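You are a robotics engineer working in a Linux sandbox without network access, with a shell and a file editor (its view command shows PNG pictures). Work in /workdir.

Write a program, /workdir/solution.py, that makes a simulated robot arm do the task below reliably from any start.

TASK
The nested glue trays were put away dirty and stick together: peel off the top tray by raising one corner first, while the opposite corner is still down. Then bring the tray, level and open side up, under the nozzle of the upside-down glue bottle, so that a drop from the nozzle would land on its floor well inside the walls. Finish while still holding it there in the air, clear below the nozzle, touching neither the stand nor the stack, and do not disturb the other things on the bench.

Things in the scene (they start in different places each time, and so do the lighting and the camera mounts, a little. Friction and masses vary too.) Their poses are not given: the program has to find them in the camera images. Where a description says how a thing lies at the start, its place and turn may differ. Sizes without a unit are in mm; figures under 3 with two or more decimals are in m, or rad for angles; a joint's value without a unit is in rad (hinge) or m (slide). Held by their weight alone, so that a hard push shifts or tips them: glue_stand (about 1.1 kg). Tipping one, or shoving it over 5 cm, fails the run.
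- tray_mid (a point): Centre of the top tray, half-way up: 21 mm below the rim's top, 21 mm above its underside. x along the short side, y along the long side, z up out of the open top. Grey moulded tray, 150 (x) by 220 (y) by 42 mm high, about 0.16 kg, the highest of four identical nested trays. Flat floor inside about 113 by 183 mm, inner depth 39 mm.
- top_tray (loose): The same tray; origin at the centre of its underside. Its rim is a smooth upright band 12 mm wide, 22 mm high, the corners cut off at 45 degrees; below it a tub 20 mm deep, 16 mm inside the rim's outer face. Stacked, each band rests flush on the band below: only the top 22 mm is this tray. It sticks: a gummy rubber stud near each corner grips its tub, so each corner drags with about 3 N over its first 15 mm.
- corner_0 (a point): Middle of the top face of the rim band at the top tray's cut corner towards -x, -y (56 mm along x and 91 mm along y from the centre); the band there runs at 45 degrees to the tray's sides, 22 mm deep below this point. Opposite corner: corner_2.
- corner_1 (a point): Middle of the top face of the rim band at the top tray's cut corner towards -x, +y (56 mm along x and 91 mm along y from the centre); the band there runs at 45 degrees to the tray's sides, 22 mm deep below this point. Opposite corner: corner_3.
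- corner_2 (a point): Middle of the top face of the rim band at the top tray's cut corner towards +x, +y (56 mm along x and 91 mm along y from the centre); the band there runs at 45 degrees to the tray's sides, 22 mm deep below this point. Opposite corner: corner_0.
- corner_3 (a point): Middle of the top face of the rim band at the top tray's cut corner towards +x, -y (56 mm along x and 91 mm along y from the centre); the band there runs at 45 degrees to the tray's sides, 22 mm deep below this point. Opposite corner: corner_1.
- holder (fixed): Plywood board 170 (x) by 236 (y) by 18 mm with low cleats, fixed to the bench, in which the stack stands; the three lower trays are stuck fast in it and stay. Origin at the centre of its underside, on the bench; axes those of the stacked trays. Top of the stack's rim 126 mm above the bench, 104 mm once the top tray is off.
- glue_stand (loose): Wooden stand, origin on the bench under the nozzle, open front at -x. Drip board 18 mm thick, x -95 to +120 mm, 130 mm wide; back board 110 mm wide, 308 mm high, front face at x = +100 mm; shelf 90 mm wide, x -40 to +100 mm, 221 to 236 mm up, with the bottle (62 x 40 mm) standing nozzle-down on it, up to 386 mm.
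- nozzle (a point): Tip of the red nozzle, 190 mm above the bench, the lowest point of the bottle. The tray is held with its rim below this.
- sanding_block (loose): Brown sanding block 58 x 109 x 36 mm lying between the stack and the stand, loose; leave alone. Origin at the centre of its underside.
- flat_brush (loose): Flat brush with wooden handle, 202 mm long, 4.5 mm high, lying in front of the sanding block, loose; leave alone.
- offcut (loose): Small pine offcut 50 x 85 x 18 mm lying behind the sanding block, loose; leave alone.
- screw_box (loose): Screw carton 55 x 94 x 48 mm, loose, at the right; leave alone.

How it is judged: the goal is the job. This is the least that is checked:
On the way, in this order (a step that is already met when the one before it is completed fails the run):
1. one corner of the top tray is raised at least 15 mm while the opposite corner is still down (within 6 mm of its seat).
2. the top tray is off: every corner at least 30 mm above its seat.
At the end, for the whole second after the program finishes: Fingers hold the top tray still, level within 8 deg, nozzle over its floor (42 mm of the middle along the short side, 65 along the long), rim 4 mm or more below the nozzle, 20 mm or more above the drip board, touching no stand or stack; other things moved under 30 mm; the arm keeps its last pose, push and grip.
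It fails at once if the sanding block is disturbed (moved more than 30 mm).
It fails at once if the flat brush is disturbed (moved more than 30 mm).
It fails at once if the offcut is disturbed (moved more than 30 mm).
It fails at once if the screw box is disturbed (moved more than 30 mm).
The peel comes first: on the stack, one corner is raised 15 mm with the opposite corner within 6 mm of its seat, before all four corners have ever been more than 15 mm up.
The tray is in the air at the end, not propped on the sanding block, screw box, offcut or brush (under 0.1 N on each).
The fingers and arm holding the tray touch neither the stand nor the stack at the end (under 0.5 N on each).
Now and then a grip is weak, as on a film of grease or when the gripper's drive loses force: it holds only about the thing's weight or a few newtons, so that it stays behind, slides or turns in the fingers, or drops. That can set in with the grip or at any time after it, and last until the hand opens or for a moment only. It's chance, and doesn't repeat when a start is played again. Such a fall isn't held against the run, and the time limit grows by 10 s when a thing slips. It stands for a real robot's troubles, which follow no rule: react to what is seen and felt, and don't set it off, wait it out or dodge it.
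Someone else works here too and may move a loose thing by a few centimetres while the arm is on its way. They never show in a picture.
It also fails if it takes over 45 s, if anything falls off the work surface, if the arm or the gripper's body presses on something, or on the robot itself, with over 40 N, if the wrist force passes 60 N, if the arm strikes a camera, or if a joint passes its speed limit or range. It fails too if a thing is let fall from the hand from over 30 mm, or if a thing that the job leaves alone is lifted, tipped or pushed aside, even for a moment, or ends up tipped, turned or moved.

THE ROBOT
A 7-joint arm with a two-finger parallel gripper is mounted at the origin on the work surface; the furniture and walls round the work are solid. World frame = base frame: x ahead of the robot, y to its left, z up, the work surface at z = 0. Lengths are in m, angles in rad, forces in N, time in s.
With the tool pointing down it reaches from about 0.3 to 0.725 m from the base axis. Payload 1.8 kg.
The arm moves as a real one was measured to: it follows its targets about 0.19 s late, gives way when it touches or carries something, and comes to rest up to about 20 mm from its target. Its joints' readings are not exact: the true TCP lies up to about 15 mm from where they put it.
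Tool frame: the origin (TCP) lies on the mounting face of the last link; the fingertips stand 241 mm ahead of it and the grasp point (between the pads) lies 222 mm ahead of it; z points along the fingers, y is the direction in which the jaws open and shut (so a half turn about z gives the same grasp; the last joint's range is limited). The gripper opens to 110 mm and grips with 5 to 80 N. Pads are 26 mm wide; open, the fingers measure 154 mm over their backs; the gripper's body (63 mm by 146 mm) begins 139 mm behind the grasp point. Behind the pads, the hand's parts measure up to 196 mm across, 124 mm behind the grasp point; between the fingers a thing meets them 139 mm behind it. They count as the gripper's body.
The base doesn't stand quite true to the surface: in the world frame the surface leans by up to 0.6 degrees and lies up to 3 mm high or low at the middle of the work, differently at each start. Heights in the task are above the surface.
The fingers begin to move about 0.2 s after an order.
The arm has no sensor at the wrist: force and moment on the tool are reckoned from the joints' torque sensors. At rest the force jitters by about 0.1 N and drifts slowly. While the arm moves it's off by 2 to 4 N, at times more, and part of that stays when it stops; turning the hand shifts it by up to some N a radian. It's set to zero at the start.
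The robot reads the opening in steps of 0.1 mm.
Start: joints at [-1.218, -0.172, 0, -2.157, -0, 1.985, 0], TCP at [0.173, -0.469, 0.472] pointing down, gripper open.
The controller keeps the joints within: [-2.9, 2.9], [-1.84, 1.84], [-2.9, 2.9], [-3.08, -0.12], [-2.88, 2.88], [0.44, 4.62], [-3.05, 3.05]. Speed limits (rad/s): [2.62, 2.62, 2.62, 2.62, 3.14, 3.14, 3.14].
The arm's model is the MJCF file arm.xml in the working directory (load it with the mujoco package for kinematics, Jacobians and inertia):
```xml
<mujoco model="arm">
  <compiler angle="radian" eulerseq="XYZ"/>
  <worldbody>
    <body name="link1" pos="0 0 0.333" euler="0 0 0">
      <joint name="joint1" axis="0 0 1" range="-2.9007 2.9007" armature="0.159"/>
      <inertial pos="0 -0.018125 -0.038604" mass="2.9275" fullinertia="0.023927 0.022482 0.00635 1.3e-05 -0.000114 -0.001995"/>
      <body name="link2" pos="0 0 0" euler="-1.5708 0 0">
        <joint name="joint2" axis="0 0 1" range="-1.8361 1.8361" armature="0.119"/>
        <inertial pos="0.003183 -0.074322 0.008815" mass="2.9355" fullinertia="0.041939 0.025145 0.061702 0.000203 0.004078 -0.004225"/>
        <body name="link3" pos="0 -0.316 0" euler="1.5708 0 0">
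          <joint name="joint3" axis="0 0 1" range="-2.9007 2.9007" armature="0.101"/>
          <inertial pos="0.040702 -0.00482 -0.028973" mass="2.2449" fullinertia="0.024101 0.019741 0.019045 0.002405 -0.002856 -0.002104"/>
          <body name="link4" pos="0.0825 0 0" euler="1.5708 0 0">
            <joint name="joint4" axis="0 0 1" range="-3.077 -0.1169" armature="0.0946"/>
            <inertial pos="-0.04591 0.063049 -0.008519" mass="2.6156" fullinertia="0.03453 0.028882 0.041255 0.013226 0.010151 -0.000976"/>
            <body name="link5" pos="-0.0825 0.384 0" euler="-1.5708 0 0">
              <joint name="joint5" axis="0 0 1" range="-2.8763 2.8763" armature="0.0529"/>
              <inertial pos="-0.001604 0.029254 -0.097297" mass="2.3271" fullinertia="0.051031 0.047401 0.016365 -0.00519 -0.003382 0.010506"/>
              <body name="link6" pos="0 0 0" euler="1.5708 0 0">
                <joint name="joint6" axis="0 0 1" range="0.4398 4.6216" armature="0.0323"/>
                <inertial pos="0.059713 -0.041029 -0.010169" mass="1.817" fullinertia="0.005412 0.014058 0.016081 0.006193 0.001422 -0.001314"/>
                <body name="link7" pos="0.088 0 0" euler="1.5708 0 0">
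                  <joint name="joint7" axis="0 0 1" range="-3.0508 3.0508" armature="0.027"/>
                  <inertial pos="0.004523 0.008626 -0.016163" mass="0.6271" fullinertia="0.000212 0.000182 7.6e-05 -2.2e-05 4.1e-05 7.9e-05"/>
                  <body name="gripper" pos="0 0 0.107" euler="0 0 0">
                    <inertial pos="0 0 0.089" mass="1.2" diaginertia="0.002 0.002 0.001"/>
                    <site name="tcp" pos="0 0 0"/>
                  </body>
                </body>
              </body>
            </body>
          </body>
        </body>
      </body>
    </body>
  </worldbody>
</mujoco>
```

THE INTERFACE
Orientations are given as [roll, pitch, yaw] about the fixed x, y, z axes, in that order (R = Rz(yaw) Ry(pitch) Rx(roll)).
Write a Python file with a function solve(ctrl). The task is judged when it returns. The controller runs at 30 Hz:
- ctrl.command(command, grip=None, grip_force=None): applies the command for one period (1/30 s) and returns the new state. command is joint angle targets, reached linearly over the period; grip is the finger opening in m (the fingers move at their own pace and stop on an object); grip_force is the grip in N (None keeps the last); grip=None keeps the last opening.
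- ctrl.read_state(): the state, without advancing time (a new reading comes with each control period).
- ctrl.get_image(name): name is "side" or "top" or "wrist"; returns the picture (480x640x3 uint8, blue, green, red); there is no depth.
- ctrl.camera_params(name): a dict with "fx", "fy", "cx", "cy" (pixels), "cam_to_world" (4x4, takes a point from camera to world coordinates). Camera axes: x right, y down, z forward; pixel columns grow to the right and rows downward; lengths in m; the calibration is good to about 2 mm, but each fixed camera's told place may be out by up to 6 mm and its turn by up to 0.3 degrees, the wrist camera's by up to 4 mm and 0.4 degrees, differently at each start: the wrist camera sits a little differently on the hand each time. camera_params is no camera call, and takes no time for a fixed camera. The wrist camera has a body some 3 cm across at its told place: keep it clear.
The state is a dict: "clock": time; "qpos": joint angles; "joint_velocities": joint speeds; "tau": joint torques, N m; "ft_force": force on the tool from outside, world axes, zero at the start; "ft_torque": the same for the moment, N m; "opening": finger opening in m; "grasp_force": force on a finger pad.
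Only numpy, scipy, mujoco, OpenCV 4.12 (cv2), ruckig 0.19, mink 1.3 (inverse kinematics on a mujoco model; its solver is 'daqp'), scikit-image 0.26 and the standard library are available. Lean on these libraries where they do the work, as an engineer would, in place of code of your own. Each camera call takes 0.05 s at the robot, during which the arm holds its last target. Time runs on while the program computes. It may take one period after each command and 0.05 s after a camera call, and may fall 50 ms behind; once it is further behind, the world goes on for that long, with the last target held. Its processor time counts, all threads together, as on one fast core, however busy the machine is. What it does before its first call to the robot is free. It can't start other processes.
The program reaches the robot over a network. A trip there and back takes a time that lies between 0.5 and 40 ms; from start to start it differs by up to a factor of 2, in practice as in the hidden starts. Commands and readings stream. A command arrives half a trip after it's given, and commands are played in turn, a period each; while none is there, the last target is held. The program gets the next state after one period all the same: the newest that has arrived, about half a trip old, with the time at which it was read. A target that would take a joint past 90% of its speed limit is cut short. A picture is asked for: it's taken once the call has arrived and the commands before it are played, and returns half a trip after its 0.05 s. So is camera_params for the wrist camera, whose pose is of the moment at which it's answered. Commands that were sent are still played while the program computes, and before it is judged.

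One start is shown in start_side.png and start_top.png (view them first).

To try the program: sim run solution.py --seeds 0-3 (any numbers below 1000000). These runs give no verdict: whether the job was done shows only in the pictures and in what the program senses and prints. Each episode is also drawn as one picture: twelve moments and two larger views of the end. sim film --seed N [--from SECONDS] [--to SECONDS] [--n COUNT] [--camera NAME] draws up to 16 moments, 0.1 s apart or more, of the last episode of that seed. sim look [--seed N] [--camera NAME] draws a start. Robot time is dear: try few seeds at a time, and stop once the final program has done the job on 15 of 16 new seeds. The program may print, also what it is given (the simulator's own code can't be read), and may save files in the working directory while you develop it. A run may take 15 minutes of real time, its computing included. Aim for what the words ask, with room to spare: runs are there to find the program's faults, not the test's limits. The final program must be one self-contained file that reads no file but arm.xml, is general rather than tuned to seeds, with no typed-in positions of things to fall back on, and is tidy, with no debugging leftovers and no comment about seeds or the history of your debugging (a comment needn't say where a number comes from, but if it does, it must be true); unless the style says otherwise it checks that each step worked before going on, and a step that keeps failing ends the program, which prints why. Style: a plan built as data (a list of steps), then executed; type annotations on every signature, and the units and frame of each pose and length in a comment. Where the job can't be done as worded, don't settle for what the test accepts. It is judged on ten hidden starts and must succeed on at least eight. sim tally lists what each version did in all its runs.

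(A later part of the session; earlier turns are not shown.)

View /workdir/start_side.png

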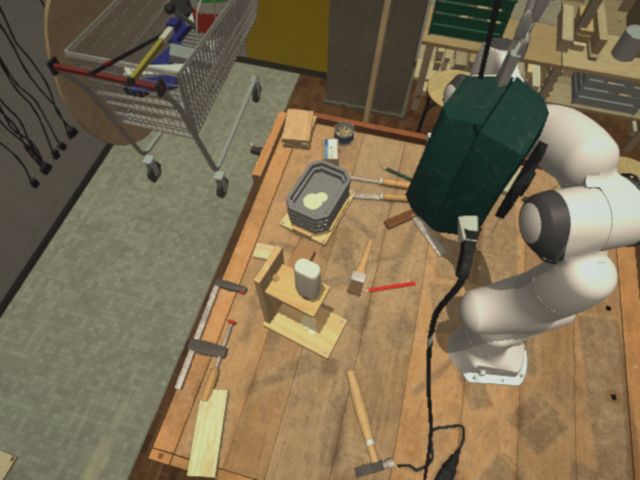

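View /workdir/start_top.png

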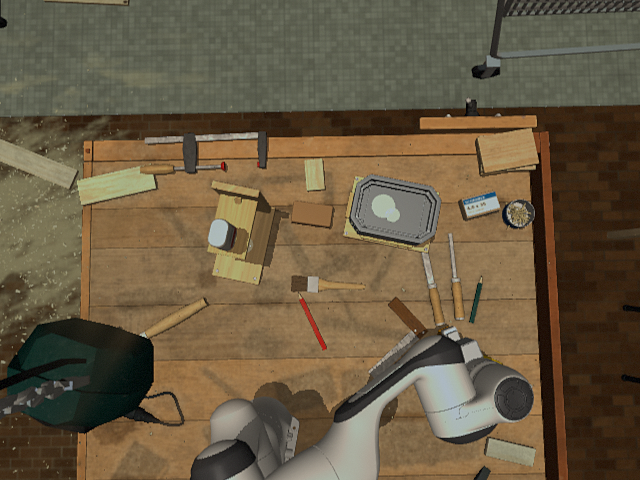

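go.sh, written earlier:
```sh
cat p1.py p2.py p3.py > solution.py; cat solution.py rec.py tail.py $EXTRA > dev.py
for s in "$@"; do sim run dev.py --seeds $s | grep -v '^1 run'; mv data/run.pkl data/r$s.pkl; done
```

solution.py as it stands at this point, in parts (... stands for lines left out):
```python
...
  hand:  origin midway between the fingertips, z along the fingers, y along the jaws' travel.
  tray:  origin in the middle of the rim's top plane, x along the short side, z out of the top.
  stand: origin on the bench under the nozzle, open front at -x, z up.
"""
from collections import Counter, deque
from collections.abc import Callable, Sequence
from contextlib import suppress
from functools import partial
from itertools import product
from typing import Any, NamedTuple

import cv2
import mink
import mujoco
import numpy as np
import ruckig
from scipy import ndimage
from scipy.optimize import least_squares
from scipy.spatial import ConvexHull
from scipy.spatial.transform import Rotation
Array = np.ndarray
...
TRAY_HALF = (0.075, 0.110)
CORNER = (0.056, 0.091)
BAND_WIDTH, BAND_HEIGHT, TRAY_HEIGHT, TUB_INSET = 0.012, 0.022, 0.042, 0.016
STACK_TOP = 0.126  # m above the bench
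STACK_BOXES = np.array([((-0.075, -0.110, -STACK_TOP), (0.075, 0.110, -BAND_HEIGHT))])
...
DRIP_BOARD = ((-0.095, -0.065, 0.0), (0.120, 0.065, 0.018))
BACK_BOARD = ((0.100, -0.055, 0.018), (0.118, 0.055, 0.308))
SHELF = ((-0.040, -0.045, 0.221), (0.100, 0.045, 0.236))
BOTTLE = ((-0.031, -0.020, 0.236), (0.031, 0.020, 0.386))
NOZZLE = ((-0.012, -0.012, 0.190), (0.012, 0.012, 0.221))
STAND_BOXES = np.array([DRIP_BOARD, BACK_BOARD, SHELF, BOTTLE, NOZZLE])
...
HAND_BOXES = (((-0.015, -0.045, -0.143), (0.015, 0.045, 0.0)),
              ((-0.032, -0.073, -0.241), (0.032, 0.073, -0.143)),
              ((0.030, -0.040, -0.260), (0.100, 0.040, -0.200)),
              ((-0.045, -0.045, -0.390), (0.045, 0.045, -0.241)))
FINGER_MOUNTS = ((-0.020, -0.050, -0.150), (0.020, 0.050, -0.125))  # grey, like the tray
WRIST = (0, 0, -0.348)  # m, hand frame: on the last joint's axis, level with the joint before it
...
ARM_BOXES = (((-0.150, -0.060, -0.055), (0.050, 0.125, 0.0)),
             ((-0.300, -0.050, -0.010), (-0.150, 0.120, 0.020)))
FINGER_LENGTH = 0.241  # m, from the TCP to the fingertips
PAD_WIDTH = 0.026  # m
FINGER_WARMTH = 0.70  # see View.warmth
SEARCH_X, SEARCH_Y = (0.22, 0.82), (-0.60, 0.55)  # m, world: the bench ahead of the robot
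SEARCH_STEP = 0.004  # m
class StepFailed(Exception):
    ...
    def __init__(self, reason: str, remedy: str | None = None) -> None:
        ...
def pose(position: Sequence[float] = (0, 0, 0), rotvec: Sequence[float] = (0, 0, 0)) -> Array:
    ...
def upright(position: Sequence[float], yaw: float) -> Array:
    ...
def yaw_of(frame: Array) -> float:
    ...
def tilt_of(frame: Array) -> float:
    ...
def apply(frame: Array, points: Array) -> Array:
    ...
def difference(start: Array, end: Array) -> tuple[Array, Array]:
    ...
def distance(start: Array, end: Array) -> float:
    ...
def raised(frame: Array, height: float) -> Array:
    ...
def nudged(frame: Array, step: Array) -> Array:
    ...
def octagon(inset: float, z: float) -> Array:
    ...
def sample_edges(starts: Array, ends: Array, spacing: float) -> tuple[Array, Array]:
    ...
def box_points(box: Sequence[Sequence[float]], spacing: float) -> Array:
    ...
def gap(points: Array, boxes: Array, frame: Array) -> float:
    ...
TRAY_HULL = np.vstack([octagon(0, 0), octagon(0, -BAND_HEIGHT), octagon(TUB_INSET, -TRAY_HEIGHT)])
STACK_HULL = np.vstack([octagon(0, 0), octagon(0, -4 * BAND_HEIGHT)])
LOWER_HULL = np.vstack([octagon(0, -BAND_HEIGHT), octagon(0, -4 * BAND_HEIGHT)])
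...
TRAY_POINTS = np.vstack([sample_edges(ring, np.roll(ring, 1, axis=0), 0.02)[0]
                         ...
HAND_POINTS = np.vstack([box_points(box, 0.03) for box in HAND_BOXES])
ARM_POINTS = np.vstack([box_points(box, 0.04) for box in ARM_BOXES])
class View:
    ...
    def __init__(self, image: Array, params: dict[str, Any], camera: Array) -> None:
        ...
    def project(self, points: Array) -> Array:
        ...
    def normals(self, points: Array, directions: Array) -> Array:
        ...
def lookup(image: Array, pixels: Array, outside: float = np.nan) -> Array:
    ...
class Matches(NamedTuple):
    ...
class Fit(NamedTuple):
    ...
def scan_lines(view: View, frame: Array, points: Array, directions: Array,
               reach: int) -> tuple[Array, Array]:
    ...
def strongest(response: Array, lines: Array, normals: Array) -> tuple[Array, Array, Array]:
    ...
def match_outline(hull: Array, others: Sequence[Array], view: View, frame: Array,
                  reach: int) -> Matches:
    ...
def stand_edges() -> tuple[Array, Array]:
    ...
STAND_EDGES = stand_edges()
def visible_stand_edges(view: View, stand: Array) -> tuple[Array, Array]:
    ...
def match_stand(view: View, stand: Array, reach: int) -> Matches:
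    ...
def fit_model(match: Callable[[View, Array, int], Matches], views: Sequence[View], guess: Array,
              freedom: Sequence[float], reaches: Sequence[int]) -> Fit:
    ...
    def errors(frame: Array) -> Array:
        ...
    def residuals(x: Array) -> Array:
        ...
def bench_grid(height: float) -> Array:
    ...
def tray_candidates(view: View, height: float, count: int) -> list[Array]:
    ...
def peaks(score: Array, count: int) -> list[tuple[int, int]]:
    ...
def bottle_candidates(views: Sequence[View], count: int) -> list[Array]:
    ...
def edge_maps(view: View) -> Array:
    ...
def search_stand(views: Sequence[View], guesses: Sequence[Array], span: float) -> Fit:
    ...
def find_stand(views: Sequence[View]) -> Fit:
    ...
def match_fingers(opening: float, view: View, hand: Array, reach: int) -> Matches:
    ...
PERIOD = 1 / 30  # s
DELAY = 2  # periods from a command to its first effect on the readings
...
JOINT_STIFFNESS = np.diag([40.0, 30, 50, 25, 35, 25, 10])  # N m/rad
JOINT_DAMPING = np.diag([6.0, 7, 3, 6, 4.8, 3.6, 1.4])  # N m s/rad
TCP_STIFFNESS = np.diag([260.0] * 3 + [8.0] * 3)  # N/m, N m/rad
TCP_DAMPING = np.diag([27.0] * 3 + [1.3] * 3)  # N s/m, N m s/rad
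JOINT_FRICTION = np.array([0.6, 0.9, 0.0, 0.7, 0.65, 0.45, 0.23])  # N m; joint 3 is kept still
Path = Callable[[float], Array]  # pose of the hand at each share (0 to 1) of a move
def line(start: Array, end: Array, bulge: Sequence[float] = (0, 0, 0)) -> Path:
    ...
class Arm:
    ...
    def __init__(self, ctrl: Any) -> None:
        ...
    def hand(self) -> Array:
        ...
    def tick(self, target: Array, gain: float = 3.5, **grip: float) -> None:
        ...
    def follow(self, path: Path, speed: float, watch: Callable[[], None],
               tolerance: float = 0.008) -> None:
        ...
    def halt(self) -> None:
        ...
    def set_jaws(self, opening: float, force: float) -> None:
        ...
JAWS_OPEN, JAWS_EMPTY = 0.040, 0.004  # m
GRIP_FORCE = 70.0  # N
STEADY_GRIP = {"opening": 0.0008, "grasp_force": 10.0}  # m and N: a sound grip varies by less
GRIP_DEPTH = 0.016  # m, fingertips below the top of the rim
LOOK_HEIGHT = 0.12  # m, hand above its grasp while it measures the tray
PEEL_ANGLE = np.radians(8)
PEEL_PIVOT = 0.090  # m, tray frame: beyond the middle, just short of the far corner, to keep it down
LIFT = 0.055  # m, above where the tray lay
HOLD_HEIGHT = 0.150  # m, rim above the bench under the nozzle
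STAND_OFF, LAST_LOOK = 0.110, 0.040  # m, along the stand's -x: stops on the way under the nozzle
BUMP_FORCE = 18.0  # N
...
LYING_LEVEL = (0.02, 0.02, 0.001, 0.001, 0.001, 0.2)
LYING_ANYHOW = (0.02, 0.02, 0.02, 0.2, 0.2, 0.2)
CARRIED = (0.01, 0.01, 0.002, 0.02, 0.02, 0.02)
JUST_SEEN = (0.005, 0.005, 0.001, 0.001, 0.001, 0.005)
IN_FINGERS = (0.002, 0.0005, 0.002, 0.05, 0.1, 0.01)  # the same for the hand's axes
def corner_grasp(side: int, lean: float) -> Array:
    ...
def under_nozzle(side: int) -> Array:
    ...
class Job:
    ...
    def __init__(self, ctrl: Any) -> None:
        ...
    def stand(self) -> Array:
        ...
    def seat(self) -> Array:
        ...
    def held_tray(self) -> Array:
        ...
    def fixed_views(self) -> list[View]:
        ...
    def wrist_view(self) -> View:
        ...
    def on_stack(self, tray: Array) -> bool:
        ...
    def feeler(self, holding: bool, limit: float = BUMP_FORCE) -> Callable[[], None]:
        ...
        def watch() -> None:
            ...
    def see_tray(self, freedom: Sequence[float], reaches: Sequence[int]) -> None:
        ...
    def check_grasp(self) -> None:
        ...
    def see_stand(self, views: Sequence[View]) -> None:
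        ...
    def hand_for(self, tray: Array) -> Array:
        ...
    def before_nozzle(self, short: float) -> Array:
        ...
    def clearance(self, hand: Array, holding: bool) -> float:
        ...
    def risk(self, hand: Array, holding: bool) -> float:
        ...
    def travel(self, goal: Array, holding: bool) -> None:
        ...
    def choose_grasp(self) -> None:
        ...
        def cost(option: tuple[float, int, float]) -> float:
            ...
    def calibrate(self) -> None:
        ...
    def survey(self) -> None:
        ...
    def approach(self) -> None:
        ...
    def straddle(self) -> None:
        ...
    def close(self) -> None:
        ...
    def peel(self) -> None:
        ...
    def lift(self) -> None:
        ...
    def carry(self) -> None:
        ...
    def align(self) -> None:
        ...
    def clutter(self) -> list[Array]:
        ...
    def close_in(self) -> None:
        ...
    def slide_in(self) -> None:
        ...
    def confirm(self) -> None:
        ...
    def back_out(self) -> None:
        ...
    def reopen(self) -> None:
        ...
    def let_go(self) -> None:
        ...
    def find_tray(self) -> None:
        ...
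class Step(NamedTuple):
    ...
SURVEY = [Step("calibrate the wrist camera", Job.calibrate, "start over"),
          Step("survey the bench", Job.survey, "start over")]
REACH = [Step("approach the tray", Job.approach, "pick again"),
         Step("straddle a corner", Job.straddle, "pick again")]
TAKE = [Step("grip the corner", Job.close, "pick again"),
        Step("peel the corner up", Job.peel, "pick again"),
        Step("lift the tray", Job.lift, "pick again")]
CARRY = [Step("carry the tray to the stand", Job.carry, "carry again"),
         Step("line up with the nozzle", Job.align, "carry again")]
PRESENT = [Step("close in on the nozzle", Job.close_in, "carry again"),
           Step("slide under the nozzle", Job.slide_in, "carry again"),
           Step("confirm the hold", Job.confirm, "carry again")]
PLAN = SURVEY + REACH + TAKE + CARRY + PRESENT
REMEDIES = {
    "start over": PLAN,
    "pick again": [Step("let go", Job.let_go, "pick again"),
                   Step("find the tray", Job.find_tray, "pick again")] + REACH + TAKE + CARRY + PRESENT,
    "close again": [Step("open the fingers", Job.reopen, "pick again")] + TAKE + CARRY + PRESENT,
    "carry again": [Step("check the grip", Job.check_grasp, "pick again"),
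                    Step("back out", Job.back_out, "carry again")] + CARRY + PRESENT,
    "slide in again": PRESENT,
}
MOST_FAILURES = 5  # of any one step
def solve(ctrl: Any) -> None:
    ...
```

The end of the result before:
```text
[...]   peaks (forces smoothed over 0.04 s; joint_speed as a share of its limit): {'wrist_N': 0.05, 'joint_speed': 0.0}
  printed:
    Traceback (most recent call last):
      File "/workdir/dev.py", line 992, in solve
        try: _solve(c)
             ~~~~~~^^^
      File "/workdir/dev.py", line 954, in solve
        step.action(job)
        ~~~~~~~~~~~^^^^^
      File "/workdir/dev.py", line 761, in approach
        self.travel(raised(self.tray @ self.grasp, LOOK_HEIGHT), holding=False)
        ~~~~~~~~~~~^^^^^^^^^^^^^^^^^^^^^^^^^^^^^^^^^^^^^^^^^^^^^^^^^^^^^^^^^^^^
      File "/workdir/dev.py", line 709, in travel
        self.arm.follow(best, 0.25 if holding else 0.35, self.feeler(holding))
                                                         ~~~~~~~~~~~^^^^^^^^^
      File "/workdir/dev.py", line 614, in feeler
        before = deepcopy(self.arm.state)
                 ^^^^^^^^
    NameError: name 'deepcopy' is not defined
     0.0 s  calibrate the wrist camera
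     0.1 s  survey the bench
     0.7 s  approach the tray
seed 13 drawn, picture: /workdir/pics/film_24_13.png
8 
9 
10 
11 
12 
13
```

```bash
cd /workdir; sed -i 's/^from functools/from copy import deepcopy\nfrom functools/' p1.py; bash go.sh; cat > t4.py <<'E'
from solution import *
import pickle
d=pickle.load(open('data/r11.pkl','rb'))
im={n:i for n,i,_ in d['ims'][:3]};P={n:d['par'][n][0][0] for n in im}
V=[View(im[n],P[n],P[n]['cam_to_world']) for n in('top','side')]
print(bottle_candidates(V,4));S=find_stand(V);print(S)
row=[]
for v,n in zip(V,('top','side')):
    f=search_stand([v],[S.pose],.016);print(f.pose[:3,3],f[1:])
    i=cv2.resize(im[n],None,fx=3,fy=3,interpolation=cv2.INTER_CUBIC)
    for p in v.project(apply(f.pose,visible_stand_edges(v,f.pose)[0])): cv2.circle(i,tuple(np.round(p*3+1).astype(int)),1,(255,0,0),-1)
    row.append(i[350:1150,500:1400])
cv2.imwrite('m.png',np.hstack(row))
E
python t4.py; python -m pyflakes solution.py
```

View /workdir/m.png

```text
[array([0.524, 0.548, 0.386]), array([0.572, 0.548, 0.386]), array([0.484, 0.064, 0.386]), array([ 0.448, -0.14 ,  0.386])]
Fit(pose=array([[ 9.99740396e-01, -2.27846371e-02, -1.36011348e-05,
         5.72043152e-01],
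       [ 2.27846350e-02,  9.99740387e-01, -1.37310153e-04,
         5.50092760e-01],
       [ 1.67261658e-05,  1.36964610e-04,  9.99999990e-01,
         4.86984219e-05],
       [ 0.00000000e+00,  0.00000000e+00,  0.00000000e+00,
         1.00000000e+00]]), support=133, share=0.31894484412470026)
[5.56772963e-01 5.54963925e-01 5.99063436e-05] (62, 0.30845771144278605)
[5.71116142e-01 5.45783389e-01 4.92864632e-05] (80, 0.3669724770642202)
```

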